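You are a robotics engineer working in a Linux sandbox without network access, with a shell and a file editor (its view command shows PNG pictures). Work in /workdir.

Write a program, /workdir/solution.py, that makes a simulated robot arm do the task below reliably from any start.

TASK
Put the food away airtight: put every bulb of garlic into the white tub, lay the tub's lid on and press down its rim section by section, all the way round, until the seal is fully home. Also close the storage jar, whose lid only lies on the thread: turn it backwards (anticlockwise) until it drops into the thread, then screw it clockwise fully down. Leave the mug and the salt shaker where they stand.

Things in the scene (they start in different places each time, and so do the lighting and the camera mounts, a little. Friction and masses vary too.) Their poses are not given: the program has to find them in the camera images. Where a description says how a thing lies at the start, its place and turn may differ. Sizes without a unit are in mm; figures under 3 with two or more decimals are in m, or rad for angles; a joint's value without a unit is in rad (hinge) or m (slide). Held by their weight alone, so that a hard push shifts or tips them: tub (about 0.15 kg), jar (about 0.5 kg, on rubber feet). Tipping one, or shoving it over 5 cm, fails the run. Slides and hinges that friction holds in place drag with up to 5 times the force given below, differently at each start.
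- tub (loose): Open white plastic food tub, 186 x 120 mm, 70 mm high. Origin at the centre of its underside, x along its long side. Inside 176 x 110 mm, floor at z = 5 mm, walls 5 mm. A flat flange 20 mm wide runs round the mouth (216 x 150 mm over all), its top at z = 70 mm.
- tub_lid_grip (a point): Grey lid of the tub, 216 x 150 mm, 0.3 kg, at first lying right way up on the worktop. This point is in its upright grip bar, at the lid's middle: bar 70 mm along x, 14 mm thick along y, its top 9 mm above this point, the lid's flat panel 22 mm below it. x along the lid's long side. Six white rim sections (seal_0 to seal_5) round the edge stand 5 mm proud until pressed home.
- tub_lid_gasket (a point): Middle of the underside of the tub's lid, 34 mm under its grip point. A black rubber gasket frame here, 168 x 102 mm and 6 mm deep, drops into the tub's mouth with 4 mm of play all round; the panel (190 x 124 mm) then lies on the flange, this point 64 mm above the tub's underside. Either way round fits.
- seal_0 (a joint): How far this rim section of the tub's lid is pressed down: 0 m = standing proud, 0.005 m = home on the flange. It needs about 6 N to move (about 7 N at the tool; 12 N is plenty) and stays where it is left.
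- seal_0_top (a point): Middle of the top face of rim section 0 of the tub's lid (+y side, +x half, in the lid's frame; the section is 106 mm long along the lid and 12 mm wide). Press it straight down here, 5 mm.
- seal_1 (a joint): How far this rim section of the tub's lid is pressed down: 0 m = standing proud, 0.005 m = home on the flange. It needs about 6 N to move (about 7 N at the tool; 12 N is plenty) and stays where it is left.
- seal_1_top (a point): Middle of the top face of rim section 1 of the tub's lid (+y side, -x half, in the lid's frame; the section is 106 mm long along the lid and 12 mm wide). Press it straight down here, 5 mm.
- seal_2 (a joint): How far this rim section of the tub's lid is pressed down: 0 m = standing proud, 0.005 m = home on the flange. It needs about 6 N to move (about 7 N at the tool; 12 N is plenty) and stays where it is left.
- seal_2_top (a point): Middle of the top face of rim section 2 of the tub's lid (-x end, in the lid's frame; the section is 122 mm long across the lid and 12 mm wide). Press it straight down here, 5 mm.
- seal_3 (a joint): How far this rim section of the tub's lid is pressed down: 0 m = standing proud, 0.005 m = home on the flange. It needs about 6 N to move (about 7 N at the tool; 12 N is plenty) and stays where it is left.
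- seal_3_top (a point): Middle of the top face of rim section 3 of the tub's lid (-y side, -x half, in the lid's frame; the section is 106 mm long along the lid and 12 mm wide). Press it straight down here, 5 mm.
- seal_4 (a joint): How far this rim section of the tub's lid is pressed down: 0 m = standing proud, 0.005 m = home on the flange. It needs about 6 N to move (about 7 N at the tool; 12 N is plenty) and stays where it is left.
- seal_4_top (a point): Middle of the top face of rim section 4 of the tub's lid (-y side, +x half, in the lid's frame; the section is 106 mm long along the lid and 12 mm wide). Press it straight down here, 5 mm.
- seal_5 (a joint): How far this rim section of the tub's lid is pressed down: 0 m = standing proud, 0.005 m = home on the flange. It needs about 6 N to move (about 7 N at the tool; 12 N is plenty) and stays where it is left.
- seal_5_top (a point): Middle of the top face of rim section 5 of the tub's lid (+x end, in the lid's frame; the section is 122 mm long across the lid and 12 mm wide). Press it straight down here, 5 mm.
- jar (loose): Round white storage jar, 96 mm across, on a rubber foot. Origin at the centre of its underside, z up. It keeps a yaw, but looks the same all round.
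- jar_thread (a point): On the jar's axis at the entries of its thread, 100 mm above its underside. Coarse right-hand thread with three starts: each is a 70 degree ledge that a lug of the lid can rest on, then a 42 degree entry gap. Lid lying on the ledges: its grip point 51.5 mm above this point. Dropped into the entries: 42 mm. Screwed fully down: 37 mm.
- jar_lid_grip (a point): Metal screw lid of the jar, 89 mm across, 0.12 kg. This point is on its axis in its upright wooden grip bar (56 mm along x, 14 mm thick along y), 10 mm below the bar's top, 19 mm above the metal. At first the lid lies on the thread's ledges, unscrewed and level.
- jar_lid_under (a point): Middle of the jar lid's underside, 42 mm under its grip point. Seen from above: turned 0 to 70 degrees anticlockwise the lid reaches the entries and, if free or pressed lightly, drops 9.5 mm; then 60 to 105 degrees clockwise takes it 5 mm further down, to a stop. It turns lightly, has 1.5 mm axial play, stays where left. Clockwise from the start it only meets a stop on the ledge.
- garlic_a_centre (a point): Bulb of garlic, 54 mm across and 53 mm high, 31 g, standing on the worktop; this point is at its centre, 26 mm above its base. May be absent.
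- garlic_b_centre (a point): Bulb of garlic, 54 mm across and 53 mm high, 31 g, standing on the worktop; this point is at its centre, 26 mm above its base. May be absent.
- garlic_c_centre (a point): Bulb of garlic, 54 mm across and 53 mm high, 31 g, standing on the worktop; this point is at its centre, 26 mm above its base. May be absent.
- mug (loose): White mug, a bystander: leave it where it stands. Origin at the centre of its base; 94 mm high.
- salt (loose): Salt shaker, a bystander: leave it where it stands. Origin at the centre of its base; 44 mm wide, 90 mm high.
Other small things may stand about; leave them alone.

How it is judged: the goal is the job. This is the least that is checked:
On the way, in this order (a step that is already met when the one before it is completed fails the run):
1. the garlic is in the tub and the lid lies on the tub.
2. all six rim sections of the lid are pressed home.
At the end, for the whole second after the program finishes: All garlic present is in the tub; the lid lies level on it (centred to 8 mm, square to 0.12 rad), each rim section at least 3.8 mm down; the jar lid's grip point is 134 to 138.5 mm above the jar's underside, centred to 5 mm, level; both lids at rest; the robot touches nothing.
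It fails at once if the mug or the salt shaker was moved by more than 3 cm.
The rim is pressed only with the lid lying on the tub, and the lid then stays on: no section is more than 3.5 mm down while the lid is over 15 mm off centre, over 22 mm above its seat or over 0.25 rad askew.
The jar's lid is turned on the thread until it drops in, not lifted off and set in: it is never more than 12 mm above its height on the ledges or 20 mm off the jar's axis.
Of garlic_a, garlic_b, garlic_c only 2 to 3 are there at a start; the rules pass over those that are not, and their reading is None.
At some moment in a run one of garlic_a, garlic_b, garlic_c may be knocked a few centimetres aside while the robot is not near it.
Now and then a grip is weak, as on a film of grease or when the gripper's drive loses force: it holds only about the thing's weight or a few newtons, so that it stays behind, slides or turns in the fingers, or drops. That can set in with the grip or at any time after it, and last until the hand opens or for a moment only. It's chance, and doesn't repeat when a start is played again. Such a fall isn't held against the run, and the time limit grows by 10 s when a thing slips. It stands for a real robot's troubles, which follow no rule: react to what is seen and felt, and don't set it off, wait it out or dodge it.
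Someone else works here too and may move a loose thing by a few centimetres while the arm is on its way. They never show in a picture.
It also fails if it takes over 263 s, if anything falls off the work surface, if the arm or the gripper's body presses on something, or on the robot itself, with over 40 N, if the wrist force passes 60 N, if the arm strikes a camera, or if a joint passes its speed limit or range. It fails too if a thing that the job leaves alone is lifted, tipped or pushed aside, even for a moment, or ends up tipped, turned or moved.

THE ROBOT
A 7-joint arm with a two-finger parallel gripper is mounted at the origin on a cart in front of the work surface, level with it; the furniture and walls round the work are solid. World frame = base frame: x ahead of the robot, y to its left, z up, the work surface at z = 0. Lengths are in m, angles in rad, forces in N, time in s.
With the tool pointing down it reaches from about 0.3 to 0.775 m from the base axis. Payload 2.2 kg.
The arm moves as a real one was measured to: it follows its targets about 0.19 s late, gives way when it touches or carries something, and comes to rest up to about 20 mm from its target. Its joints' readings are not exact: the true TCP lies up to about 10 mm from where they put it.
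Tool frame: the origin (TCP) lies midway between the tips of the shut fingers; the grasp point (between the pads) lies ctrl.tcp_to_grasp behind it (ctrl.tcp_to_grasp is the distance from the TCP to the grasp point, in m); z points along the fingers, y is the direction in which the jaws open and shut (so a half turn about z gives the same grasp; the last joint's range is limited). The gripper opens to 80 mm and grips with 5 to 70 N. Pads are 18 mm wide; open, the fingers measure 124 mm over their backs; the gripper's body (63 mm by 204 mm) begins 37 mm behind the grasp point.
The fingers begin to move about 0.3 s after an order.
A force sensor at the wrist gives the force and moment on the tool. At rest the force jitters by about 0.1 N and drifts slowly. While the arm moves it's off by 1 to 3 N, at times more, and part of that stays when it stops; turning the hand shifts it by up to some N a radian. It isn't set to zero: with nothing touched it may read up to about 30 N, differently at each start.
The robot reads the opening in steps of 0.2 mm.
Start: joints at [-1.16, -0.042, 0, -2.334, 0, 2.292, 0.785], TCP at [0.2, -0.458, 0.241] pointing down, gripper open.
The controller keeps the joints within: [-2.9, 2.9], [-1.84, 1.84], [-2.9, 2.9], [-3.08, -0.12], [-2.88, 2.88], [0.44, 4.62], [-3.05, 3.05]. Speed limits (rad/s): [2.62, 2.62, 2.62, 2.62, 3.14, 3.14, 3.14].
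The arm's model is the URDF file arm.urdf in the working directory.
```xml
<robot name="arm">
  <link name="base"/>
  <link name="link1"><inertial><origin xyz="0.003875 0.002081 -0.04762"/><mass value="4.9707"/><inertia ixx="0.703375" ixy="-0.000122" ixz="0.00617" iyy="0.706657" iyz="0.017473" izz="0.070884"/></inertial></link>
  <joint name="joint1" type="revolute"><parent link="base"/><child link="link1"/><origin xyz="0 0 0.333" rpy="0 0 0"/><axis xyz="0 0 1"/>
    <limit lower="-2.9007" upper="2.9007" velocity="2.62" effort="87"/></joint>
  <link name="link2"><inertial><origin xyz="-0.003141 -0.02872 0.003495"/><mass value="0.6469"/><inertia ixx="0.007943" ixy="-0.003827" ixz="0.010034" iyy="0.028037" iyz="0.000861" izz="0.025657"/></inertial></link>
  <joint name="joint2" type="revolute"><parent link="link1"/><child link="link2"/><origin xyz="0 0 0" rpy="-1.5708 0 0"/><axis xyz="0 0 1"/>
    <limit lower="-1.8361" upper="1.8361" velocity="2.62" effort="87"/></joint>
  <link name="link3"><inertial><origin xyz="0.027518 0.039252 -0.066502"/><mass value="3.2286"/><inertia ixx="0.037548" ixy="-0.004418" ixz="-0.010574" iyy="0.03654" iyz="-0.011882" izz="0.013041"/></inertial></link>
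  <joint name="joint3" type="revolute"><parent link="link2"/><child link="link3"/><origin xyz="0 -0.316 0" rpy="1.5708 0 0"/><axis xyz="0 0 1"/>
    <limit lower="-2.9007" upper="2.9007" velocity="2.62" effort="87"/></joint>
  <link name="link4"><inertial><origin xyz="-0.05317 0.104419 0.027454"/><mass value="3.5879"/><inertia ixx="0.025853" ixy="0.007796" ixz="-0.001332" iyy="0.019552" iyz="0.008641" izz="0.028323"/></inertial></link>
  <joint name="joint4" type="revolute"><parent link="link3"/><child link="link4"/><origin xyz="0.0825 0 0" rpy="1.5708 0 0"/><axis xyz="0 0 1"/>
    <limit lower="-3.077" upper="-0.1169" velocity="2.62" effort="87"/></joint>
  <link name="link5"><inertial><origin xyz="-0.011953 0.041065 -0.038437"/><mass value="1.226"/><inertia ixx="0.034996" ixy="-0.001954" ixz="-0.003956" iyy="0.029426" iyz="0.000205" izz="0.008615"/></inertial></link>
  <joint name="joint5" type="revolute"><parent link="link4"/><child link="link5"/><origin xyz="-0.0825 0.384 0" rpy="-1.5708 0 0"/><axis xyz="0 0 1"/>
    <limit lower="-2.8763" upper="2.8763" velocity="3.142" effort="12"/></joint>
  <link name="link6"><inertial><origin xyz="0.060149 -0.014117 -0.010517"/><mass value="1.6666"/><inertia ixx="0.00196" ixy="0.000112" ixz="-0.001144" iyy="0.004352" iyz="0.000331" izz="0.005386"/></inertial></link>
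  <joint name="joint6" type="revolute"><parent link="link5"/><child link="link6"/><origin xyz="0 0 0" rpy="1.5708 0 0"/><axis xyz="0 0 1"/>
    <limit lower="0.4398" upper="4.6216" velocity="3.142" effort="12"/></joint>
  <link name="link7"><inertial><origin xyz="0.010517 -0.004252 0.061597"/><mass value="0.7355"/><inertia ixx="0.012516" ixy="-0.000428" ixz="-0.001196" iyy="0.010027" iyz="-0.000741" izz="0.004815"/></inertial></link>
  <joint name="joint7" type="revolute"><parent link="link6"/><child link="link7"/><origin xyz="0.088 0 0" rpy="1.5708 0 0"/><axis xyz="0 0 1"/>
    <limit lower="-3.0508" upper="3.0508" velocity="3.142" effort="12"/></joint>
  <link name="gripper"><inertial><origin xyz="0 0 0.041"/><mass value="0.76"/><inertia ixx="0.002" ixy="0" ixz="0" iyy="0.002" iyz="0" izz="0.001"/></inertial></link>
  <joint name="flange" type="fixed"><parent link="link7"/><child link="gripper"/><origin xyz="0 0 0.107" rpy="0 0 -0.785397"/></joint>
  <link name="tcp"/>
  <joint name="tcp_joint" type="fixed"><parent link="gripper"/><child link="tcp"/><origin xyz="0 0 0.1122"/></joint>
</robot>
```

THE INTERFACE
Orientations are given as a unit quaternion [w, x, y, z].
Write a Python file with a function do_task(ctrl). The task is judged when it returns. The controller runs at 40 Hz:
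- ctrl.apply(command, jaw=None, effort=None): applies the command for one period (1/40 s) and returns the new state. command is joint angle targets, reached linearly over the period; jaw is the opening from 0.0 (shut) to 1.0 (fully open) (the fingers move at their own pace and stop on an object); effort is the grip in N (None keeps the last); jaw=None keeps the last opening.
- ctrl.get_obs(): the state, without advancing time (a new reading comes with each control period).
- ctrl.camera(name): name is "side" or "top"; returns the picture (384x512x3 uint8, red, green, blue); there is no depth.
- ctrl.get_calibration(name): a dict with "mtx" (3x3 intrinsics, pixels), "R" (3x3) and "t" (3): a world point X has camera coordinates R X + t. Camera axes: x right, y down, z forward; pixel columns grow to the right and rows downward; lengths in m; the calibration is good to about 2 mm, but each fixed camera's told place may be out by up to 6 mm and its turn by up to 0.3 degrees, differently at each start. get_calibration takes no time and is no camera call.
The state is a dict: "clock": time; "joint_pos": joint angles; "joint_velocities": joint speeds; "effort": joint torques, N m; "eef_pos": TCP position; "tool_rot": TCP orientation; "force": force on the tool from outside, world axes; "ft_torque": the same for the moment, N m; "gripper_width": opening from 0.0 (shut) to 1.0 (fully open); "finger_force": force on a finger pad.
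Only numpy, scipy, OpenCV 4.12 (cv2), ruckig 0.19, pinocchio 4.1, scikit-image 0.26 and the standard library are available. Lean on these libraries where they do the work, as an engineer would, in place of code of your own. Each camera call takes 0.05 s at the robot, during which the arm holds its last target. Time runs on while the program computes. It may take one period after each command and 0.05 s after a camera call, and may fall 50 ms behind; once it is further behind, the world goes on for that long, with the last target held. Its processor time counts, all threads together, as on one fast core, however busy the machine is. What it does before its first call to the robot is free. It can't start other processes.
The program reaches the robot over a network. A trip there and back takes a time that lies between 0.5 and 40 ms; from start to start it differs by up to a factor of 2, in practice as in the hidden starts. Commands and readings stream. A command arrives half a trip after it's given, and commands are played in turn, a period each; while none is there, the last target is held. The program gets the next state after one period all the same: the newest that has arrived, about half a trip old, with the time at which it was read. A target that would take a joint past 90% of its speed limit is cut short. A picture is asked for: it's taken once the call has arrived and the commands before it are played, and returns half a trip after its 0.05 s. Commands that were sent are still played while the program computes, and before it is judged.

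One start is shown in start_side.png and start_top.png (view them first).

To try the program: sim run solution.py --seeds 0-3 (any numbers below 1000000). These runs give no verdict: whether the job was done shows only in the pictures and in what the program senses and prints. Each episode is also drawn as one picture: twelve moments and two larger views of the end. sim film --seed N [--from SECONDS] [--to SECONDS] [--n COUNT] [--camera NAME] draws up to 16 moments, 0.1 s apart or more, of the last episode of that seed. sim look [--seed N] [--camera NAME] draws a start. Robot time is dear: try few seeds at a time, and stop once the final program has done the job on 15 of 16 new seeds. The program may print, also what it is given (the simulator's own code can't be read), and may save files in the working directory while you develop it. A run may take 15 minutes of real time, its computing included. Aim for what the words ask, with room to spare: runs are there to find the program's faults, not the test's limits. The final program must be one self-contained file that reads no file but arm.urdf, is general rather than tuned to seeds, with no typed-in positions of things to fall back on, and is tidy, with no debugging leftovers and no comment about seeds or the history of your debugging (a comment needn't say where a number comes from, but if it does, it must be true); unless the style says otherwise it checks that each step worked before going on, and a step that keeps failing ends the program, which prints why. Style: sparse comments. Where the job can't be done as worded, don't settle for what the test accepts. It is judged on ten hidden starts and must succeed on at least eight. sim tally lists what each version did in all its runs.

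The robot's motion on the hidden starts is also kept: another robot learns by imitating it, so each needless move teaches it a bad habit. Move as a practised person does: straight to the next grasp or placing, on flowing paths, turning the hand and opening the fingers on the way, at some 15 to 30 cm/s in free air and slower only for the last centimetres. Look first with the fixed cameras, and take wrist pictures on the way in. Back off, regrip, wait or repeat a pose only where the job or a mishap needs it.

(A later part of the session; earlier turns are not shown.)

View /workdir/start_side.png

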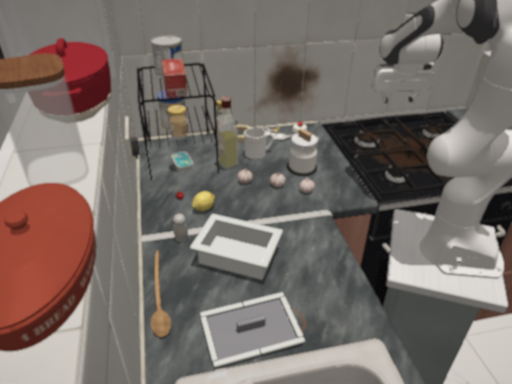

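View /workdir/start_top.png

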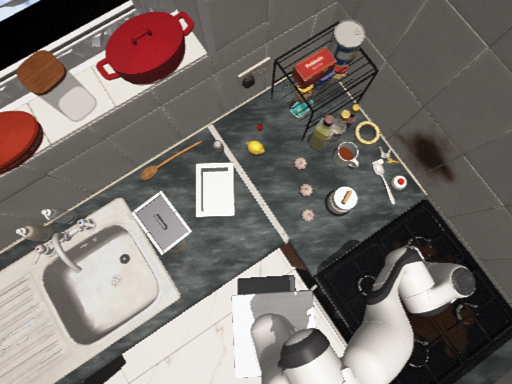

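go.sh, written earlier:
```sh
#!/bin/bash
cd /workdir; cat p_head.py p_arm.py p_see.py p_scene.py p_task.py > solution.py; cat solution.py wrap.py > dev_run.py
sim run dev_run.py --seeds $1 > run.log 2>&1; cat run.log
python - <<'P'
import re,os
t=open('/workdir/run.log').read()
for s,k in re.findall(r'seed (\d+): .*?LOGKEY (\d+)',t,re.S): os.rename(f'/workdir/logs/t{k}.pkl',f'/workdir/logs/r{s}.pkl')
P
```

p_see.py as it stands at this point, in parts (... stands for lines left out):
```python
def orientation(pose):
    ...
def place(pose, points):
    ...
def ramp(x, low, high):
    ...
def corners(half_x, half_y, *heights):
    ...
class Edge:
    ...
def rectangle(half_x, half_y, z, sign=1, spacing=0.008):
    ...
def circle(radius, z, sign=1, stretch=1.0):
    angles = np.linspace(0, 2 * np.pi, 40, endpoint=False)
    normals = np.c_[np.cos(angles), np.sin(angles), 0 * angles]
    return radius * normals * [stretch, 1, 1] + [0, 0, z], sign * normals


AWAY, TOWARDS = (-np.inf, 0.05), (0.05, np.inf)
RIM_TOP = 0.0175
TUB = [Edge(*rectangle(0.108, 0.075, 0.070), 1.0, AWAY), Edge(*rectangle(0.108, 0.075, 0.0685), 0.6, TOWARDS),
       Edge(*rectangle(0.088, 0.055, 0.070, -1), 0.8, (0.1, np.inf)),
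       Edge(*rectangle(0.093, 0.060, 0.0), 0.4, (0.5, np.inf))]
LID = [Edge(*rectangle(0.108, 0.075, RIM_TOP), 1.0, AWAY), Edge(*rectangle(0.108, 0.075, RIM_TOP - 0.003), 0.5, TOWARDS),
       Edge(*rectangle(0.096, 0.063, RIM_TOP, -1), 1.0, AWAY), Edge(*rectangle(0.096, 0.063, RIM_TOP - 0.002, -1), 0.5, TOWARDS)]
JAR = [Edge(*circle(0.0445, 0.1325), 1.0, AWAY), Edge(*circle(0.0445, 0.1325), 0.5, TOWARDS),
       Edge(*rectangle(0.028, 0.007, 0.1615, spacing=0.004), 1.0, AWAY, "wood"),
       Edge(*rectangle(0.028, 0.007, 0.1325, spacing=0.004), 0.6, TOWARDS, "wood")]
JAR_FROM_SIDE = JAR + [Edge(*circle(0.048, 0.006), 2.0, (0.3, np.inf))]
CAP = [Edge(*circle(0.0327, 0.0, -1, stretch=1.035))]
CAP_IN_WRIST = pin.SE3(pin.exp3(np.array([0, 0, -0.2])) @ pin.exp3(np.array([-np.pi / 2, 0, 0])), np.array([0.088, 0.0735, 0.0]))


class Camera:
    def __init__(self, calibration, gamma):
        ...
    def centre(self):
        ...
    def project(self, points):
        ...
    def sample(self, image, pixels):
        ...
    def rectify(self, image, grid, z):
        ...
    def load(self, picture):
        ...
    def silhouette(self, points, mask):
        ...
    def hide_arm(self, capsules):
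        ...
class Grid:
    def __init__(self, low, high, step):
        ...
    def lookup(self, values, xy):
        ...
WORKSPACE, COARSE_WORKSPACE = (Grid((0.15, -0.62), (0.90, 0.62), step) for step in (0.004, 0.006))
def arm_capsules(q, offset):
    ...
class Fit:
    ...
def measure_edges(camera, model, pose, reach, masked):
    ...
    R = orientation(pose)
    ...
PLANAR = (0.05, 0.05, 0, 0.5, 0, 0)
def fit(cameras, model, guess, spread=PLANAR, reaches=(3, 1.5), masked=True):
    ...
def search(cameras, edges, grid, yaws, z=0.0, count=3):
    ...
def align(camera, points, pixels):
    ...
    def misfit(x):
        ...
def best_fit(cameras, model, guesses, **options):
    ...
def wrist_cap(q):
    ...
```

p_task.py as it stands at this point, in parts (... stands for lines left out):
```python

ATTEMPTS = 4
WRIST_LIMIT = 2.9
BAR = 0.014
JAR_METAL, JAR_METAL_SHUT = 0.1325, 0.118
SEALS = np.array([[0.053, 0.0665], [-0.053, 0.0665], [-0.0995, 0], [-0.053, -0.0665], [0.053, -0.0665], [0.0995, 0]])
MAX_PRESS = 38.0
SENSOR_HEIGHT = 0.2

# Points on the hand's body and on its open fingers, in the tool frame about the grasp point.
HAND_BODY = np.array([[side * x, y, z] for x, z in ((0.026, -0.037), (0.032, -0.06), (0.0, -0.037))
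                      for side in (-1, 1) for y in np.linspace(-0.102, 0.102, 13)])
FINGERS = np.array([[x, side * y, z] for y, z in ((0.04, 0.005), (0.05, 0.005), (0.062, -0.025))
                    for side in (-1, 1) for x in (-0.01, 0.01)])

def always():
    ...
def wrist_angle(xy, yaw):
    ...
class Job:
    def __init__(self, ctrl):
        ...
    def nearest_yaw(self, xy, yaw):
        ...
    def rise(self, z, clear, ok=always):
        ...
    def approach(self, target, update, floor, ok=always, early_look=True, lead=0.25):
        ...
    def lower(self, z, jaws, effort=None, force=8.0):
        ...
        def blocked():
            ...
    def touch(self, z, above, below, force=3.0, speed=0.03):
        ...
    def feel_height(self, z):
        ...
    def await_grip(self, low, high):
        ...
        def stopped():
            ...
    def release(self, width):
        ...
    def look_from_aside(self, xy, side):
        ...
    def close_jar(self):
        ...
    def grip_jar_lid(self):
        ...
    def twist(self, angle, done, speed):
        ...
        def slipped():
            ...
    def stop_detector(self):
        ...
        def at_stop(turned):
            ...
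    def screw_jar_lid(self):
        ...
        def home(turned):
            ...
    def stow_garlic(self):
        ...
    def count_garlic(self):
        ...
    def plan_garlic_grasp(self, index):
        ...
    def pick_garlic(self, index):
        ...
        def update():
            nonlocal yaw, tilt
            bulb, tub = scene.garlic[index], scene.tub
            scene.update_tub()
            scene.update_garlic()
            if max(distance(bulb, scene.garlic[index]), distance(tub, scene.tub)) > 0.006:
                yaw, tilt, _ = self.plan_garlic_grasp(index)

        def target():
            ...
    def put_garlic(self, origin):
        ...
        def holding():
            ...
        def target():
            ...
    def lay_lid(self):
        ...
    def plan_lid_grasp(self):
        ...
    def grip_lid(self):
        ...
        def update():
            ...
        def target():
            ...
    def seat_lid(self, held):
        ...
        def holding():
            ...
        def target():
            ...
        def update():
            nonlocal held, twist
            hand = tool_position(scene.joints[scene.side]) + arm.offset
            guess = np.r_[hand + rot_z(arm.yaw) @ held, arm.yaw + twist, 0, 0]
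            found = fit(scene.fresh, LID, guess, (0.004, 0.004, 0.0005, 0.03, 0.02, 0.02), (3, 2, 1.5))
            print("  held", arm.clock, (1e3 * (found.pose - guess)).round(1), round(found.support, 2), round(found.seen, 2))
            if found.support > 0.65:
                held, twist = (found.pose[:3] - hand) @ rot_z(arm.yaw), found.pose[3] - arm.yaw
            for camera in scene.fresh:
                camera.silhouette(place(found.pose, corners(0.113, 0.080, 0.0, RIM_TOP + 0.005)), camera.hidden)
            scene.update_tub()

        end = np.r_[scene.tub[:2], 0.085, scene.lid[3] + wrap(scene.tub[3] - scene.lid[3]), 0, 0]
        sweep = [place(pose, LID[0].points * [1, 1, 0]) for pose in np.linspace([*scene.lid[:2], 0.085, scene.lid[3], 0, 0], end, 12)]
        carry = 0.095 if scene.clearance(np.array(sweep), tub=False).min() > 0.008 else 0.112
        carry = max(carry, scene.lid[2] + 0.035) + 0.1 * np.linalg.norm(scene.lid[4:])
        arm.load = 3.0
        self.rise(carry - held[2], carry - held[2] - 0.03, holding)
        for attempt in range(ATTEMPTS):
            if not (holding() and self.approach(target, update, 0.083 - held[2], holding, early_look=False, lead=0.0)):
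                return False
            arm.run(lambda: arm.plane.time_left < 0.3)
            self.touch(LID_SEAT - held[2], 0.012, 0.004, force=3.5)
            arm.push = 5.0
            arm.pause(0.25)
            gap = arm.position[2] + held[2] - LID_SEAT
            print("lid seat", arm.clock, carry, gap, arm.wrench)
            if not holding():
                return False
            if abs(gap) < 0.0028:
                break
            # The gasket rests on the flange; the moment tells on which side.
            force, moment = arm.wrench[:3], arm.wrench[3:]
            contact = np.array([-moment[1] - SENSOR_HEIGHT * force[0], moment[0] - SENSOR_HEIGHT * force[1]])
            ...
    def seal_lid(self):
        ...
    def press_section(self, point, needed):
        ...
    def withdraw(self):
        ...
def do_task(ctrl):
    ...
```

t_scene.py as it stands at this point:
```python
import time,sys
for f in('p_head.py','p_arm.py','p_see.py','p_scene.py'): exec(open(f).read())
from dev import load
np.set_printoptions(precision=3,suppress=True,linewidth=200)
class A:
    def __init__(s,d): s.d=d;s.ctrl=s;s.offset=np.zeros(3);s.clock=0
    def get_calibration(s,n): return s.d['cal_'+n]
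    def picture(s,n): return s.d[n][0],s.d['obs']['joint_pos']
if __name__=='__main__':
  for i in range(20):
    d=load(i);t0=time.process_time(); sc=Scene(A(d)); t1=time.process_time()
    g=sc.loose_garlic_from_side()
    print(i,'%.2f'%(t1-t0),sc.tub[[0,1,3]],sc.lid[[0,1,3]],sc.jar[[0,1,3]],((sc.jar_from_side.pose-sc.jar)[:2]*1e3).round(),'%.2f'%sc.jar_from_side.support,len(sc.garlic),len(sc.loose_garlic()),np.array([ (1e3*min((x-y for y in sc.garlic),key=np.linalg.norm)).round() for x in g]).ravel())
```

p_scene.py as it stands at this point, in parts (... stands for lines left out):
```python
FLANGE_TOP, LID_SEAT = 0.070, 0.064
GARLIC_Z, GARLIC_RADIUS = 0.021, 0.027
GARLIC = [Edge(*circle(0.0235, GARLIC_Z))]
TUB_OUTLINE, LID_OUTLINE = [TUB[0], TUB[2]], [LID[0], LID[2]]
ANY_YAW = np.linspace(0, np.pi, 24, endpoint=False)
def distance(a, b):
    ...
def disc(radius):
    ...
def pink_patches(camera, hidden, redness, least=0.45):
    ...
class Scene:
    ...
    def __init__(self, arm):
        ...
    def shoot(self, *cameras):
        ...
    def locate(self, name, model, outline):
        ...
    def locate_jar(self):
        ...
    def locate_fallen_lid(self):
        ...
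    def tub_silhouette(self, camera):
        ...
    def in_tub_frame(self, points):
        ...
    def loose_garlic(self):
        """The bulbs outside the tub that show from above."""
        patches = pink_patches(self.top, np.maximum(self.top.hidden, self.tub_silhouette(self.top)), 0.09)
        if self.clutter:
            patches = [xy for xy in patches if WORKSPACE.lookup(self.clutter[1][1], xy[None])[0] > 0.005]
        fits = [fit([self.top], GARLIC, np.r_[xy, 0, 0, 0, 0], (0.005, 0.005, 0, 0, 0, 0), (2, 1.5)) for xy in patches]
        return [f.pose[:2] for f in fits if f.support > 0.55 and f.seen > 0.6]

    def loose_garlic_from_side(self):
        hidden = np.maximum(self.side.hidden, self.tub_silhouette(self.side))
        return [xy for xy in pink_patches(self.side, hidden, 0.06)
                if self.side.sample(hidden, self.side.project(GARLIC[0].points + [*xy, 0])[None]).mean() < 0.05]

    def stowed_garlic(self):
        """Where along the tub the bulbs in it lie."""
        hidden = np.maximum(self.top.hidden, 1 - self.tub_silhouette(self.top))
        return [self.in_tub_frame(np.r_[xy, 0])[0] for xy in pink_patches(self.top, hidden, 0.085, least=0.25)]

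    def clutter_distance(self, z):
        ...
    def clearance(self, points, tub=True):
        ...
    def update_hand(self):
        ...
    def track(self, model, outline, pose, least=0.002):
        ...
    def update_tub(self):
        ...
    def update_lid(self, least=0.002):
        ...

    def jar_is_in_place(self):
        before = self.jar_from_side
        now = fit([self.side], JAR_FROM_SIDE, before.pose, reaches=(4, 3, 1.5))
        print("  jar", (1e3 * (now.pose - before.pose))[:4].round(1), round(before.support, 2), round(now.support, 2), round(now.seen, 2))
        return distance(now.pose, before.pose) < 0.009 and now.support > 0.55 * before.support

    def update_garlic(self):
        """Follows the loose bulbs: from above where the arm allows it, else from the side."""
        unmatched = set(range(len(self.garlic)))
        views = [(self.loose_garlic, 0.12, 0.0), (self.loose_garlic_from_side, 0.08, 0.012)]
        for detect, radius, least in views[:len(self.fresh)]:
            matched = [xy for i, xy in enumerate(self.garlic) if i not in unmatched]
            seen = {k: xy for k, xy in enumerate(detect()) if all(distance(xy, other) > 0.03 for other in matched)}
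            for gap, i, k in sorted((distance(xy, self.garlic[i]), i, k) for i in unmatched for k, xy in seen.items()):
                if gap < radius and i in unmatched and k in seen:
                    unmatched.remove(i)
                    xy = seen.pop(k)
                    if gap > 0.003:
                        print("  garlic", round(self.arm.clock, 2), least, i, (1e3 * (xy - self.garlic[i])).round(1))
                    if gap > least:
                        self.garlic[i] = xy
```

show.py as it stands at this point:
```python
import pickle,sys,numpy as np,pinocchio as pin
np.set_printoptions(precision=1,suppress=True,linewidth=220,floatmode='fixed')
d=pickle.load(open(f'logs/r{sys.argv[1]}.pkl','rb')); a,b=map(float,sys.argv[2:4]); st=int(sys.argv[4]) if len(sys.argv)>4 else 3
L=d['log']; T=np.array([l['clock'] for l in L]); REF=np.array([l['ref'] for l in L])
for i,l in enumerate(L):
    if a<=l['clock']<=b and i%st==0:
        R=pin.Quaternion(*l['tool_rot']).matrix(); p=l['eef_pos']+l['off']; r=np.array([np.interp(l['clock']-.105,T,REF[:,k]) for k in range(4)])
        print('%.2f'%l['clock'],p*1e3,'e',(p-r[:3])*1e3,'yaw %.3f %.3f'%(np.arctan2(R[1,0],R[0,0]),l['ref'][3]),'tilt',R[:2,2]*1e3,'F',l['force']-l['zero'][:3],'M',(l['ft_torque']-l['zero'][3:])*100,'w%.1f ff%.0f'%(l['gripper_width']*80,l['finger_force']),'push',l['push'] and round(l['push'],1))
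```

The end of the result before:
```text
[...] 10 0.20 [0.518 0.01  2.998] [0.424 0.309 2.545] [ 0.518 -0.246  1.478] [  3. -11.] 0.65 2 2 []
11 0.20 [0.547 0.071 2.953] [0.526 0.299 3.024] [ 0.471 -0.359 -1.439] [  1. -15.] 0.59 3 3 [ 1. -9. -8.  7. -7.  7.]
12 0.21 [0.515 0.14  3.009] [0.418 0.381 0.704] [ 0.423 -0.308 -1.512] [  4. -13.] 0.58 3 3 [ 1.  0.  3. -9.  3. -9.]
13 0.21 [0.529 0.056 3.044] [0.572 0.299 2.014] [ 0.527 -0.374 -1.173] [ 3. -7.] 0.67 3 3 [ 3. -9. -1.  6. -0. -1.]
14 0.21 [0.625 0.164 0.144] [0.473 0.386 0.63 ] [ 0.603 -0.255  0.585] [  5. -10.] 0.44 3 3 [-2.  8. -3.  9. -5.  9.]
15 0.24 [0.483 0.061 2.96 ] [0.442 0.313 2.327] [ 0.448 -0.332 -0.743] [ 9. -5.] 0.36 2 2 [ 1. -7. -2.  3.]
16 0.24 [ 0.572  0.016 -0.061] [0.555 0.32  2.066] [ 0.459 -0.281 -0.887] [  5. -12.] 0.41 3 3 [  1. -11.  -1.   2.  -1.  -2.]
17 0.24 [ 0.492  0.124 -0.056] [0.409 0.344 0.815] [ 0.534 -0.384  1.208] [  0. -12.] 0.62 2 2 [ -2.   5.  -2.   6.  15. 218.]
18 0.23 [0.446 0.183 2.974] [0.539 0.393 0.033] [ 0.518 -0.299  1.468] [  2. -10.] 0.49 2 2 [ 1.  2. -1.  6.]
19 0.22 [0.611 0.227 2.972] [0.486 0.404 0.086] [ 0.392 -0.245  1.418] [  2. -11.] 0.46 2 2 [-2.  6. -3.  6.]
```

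```bash
cd /workdir; python - <<'E'
s=open('p_see.py').read()
s=s.replace("circle(0.048, 0.006)","circle(0.048, 0.011)")
open('p_see.py','w').write(s)
s=open('p_task.py').read()
s=s.replace("SENSOR_HEIGHT = 0.2\n","SENSOR_HEIGHT = 0.222  # above the fingertips\n").replace("contact = np.array([-moment[1] - SENSOR_HEIGHT * force[0], moment[0] - SENSOR_HEIGHT * force[1]])","contact = np.array([-moment[1], moment[0]]) - SENSOR_HEIGHT * force[:2]")
open('p_task.py','w').write(s)
s=open('p_scene.py').read()
a=s.index("    def loose_garlic_from_side");b=s.index("    def stowed_garlic")
s=s[:a]+s[b:]
a=s.index("    def update_garlic")
s=s[:a]+'''    def update_garlic(self, index):
        """Follows a loose bulb: from above where the arm allows it, else from the side."""
        old = self.garlic[index]

        def nearest(seen, radius):
            others = self.garlic[:index] + self.garlic[index + 1:]
            seen = [xy for xy in seen if distance(xy, old) < radius and all(distance(xy, other) > 0.025 for other in others)]
            return min(seen, key=lambda xy: distance(xy, old), default=None)

        hidden = {camera: np.maximum(camera.hidden, self.tub_silhouette(camera)) for camera in self.fresh}

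        def shows(camera, xy):
            return camera in hidden and camera.sample(hidden[camera], camera.project(GARLIC[0].points + [*xy, 0])[None]).mean() < 0.05

        if shows(self.top, old):
            new = nearest(self.loose_garlic(), 0.1)
            if new is not None:
                self.garlic[index] = new
                print("  garlic top", round(self.arm.clock, 2), (1e3 * (new - old)).round(1))
                return
        if shows(self.side, old):
            new = nearest([xy for xy in pink_patches(self.side, hidden[self.side], 0.06) if shows(self.side, xy)], 0.08)
            print("  garlic side", round(self.arm.clock, 2), new is not None and (1e3 * (new - old)).round(1))
            if new is not None and distance(new, old) > 0.015:
                self.garlic[index] = new
'''
open('p_scene.py','w').write(s)
s=open('p_task.py').read()
s=s.replace("scene.update_garlic()","scene.update_garlic(index)")
open('p_task.py','w').write(s)
E
sed -i 's/g=sc.loose_garlic_from_side()/g=[]/' t_scene.py; OMP_NUM_THREADS=1 python t_scene.py | cut -c65-110 | head -20; ./go.sh 2-3
```

```text
.109] [ 3. -2.] 0.78 3 3 []
.551] [ 2. -5.] 0.63 2 2 []
.847] [ 5. 13.] 0.25 3 3 []
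.276] [ 2. -8.] 0.65 2 2 []
.289] [ 2. -2.] 0.78 3 3 []
.225] [ 2. -5.] 0.58 3 3 []
 -0.772] [ 3. -7.] 0.56 3 3 []
.03 ] [ 3. -6.] 0.49 2 2 []
.925] [ 1. -3.] 0.78 2 2 []
.91 ] [ 4. -4.] 0.46 3 3 []
1.478] [ 2. -4.] 0.66 2 2 []
1.439] [-0. -7.] 0.62 3 3 []
1.512] [ 3. -6.] 0.59 3 3 []
1.173] [0. 1.] 0.91 3 3 []
0.585] [ 2. -2.] 0.53 3 3 []
0.743] [ 4. -4.] 0.48 2 2 []
1 -0.887] [ 3. -6.] 0.49 3 3 []
4  1.208] [ 1. -4.] 0.81 2 2 []
1.468] [ 1. -2.] 0.71 2 2 []
1.418] [ 1. -4.] 0.58 2 2 []
seed 2: ran (49.73 s, 0.33 s of it while the program computed)
  peaks (forces smoothed over 0.04 s; joint_speed as a share of its limit): {'wrist_N': 24.04, 'joint_speed': 0.36}; upsets: ['garlic_a was moved 19 mm at 10.6 s']
  printed:
      hand 2.11 [2.  1.1 0. ] 0.86
      jar [  7.    5.9   0.  -50.5] 0.24 0.19 1.0
    jar touch 3.5083 0.12983220789624708
      hand 3.62 [1.2 2.7 2.7] 0.98
    jar entry 5.3167 -0.00029557613011310657 0.6354801690938475
    jar end 7.5917 True -0.004836340998718713 -1.8940266472217635 [np.float64(1.241070669567673)] 0.1669741293822283
    grasp 8.3167 [ 0.45424848 -0.11989871] -0.3926990816987239 [0. 0.] 0.013505210656216581
      track 9.03 tub [0.  0.  0.  0.1] 0.97 1.0
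      garlic top 9.03 [ 0. -0.]
      hand 9.79 [ 4.  -0.7 -7.1] 0.92
      track 9.82 tub [-0.   0.8  0.  -0.4] 0.93 1.0
      garlic side 9.82 [-0.4  7.7]
      hand 13.33 [ 4.  -0.1 -7.1] 0.92
      track 13.36 tub [ 0.   1.5  0.  -2.3] 0.94 0.61
    put 14.1583 0.055 0.052 True 0.04283674283201992 0.04961888198757764
    grasp 14.5583 [ 0.54632855 -0.13254029] -0.9162978572970231 [0. 0.] 0.010500697903297204
      track 15.47 tub [-0.   0.3  0.  -1.8] 0.98 0.77
      garlic top 15.47 [-1.  -0.8]
      hand 16.23 [ 3.2 -0.2 -7.1] 0.97
      track 16.26 tub [-0.   0.8  0.  -0.6] 0.93 1.0
      garlic side 16.26 [-0.7  9.2]
      hand 19.45 [ 4.4 -0.1 -7.1] 0.87
      track 19.48 tub [-0.1  1.8  0.  -1. ] 0.82 0.46
    put 20.275 -0.055 0.052 True 0.042491740066858075 0.04980472049689441
    grasp 20.675 [ 0.6560051  -0.10310071] -1.3089969389957472 [0. 0.] 0.009418911195195551
      track 21.41 tub [0.4 0.7 0.  4. ] 1.0 0.41
      garlic top 21.41 [16.9 -8.7]
      hand 22.23 [ 4.1 -0.4 -7.1] 1.0
      track 22.25 tub [-0.   0.9  0.  -0.2] 0.94 1.0
      garlic side 22.25 [-1.8  4.6]
      hand 25.47 [ 4.8  0.1 -7.1] 1.0
      track 25.49 tub [-0.1  2.   0.  -1.4] 0.88 0.46
    put 26.2917 0.0 0.052 True 0.044465145506788345 0.049061366459627324
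      lid gaps [0.033 0.033 0.034 0.034 0.028 0.028]
      track 27.25 lid [ 0.1  0.6  0.  -0.4] 0.99 0.6
      track 27.25 tub [ 0.1 -1.6  0.  -2.2] 0.94 0.44
      hand 28.02 [ 5.7  1.3 -7.1] 0.92
      track 28.04 lid [ 0.2 -0.8  0.  -0.5] 1.0 0.54
      track 28.04 tub [ 0.2 -1.8  0.   3.5] 0.93 0.58
    lid grip 29.1167 [ 8.26347895e-05  7.28635450e-04 -2.11435457e-02] 0.013566211180124224
      hand 31.21 [ 4.5  0.2 -7.1] 0.95
      held 31.2333 [ 1.7  1.7  0.  -0.9  4.5 -6.1] 0.89 0.48
    lid seat 32.3333 0.095 -0.0004278772290562949 [-1.28800424e-01  2.64326998e+00  6.48159433e+00  8.53149475e-02
      2.24985956e-01 -6.39276315e-04]
      track 34.84 lid [-0.2 -0.3  0.  -6.4] 0.9 0.82
    seal 35.67 81.4 5.4 9.4 14.0
      track 37.23 lid [-0.4  0.1  0.   0.2] 0.63 0.81
    seal 37.67 81.8 5.1 7.0 11.0
      track 39.18 lid [-0.5  0.   0.  -9.7] 0.68 0.54
    seal 40.11 81.8 5.5 12.7 16.9
      track 41.77 lid [ -0.5   5.    0.  -10.2] 0.83 0.56
    seal 42.44 81.0 5.6 11.7 17.4
      track 44.05 lid [-1.4  5.2  0.  -7.7] 0.95 0.7
    seal 44.77 80.2 5.3 12.1 17.2
      track 46.36 lid [-1.2  5.2  0.  -3.7] 0.94 0.84
    seal 47.03 80.3 5.3 11.5 16.5
      track 48.33 lid [-0.9  5.1  0.  -6.7] 0.79 0.71
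    LOGKEY 05820075
seed 3: ran (47.36 s, 0.33 s of it while the program computed)
  peaks (forces smoothed over 0.04 s; joint_speed as a share of its limit): {'wrist_N': 26.78, 'joint_speed': 0.68}; upsets: ['garlic_a was moved 25 mm at 1.9 s', 'garlic_c knocked at 45.6 s']
  printed:
      hand 1.89 [ 0.4 -2.2  0. ] 0.98
      jar [-1.  -0.4  0.  55.4] 0.66 0.58 1.0
    jar touch 3.3417 0.12850992463104907
      hand 3.44 [-1.5 -1.5  4. ] 0.98
    jar entry 4.7667 4.9236143191383475e-05 0.3270833377207698
    regrip 6.9417 0.013752049689440993
    jar end 12.2667 True -0.004538948933836717 1.1602268288105826 [np.float64(1.2578014789770797)] 0.19056956503399491
    grasp 12.9917 [ 0.4287671  -0.13022416] -1.3089969389957472 [0. 0.] 0.008272637908974687
      track 13.56 tub [0.  0.2 0.  2.6] 0.96 1.0
      garlic top 13.56 [-0.9 -0.4]
      hand 14.3 [-0.1 -3.8 -6.2] 1.0
      track 14.32 tub [ 0.  -0.   0.  -2.3] 0.91 0.87
      hand 17.44 [-0.9 -5.5 -6.2] 0.7
      track 17.47 tub [ 0.  -0.5  0.   3.4] 0.89 0.69
    put 18.2667 -0.04 0.052 True 0.04421764803270875 0.05184894409937888
    grasp 18.6417 [ 0.53060264 -0.10769311] -1.1780972450961724 [0. 0.] 0.008742209063662278
      track 19.06 tub [-0.1 -0.1  0.   8.1] 0.98 0.45
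      garlic top 19.06 [-12.9  21.6]
      hand 19.93 [-1.  -4.2 -6.2] 0.94
      track 19.95 tub [-0.1  0.1  0.  -2.7] 0.83 0.77
      hand 22.81 [-0.6 -4.3 -6.2] 1.0
      track 22.83 tub [ 0.6 -0.9  0.   7.9] 0.6 0.46
    put 23.6333 0.04 0.052 True 0.044323085913366804 0.05073391304347826
      lid gaps [0.091 0.091 0.079 0.079 0.084 0.084]
      track 24.66 lid [-0.2  0.9  0.   2.1] 1.0 0.61
      track 24.66 tub [ 0.1 -1.1  0.   0.1] 0.91 0.47
      hand 25.4 [ 0.3 -5.2 -6.2] 0.98
      track 25.43 lid [ 0.5  0.3  0.  -2.8] 0.97 0.64
      track 25.43 tub [ 0.  -0.1  0.  -1. ] 0.96 0.53
    lid grip 26.475 [-0.00014059 -0.00056806 -0.02117494] 0.013566211180124224
      hand 28.63 [-0.2 -4.9 -6.2] 0.9
      held 28.6583 [ -2.6  -0.5   0.2   1.    5.9 -10. ] 0.88 0.54
    lid seat 29.7333 0.095 0.0007553318144699755 [ 8.08635687e-01  7.21375681e-01  4.30594138e+00 -1.19276351e-01
     -1.98468393e-01 -2.32237576e-03]
      track 32.23 lid [  0.   -0.9   0.  -12.9] 0.95 0.87
    seal 33.18 80.4 5.3 10.7 17.5
      track 34.77 lid [ 0.  -0.7  0.  -3.6] 0.76 0.85
    seal 35.52 81.2 5.3 12.2 16.5
      track 37.02 lid [-0.8  2.6  0.  -4.5] 0.81 0.79
    seal 37.74 81.8 5.5 11.4 17.0
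      track 39.27 lid [ -0.7   1.8   0.  -10.8] 0.78 0.48
    seal 39.99 81.3 5.5 11.5 16.5
      track 41.63 lid [-0.4  4.8  0.  -5.7] 0.94 0.7
    seal 42.36 80.4 5.5 11.2 17.5
      track 43.92 lid [ -0.3   5.5   0.  -12.4] 0.96 0.75
    seal 44.67 80.1 5.3 11.8 17.9
      track 45.94 lid [ -0.2   4.5   0.  -14.7] 0.88 0.79
    LOGKEY 04816980
seed 2 drawn, picture: /workdir/pics/film_26_2.png
seed 3 drawn, picture: /workdir/pics/film_26_3.png
2 run
```

View /workdir/pics/film_26_2.png

View /workdir/pics/film_26_3.png

```bash
cd /workdir; cat > plot.py <<'E'
import pickle,sys,numpy as np,cv2,pinocchio as pin
d=pickle.load(open(f'logs/r{sys.argv[1]}.pkl','rb')); L=d['log']; a,b=map(float,sys.argv[2:4])
T=np.array([l['clock'] for l in L]);P=np.array([l['eef_pos'] for l in L]); V=np.gradient(P,T,axis=0)
W=np.array([np.r_[l['force'],l['ft_torque']]-l['zero'] for l in L])
rows=[('z mm',[P[:,2]*1e3],0,250),('speed xy(b) z(r) cm/s',[np.hypot(V[:,0],V[:,1])*100,V[:,2]*100],-25,40),('q7',[np.array([l['joint_pos'][6] for l in L])],-3,3),('width',[np.array([l['gripper_width']*80 for l in L])],0,80),('Fxy(b) Fz(r)',[np.hypot(W[:,0],W[:,1]),W[:,2]],-5,35),('Mz',[W[:,5]],-.3,.3)]
out=[]
for name,ys,lo,hi in rows:
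    im=np.full((170,1800,3),255,np.uint8)
    for t in range(int(a),int(b)+1): x=int((t-a)/(b-a)*1800); cv2.line(im,(x,0),(x,170),(225,225,225)); cv2.putText(im,str(t),(x,165),0,.35,(0,0,0))
    y0=int(169-(0-lo)/(hi-lo)*169); cv2.line(im,(0,y0),(1800,y0),(180,180,180))
    for p in d['pics']: x=int((p[1]['clock']-a)/(b-a)*1800); cv2.line(im,(x,0),(x,8),(0,160,0))
    for y,c in zip(ys,((255,0,0),(0,0,255))): cv2.polylines(im,[np.c_[(T-a)/(b-a)*1800,169-(y-lo)/(hi-lo)*169].astype(np.int32)],False,c,1,cv2.LINE_AA)
    cv2.putText(im,f'{name} [{lo},{hi}]',(3,22),0,.45,(0,0,0)); im[-1]=0; out.append(im)
cv2.imwrite(sys.argv[4] if len(sys.argv)>4 else 'a.png',np.vstack(out))
E
python plot.py 2 0 25 a.png; python plot.py 2 25 50 b.png
```

View /workdir/a.png

View /workdir/b.png

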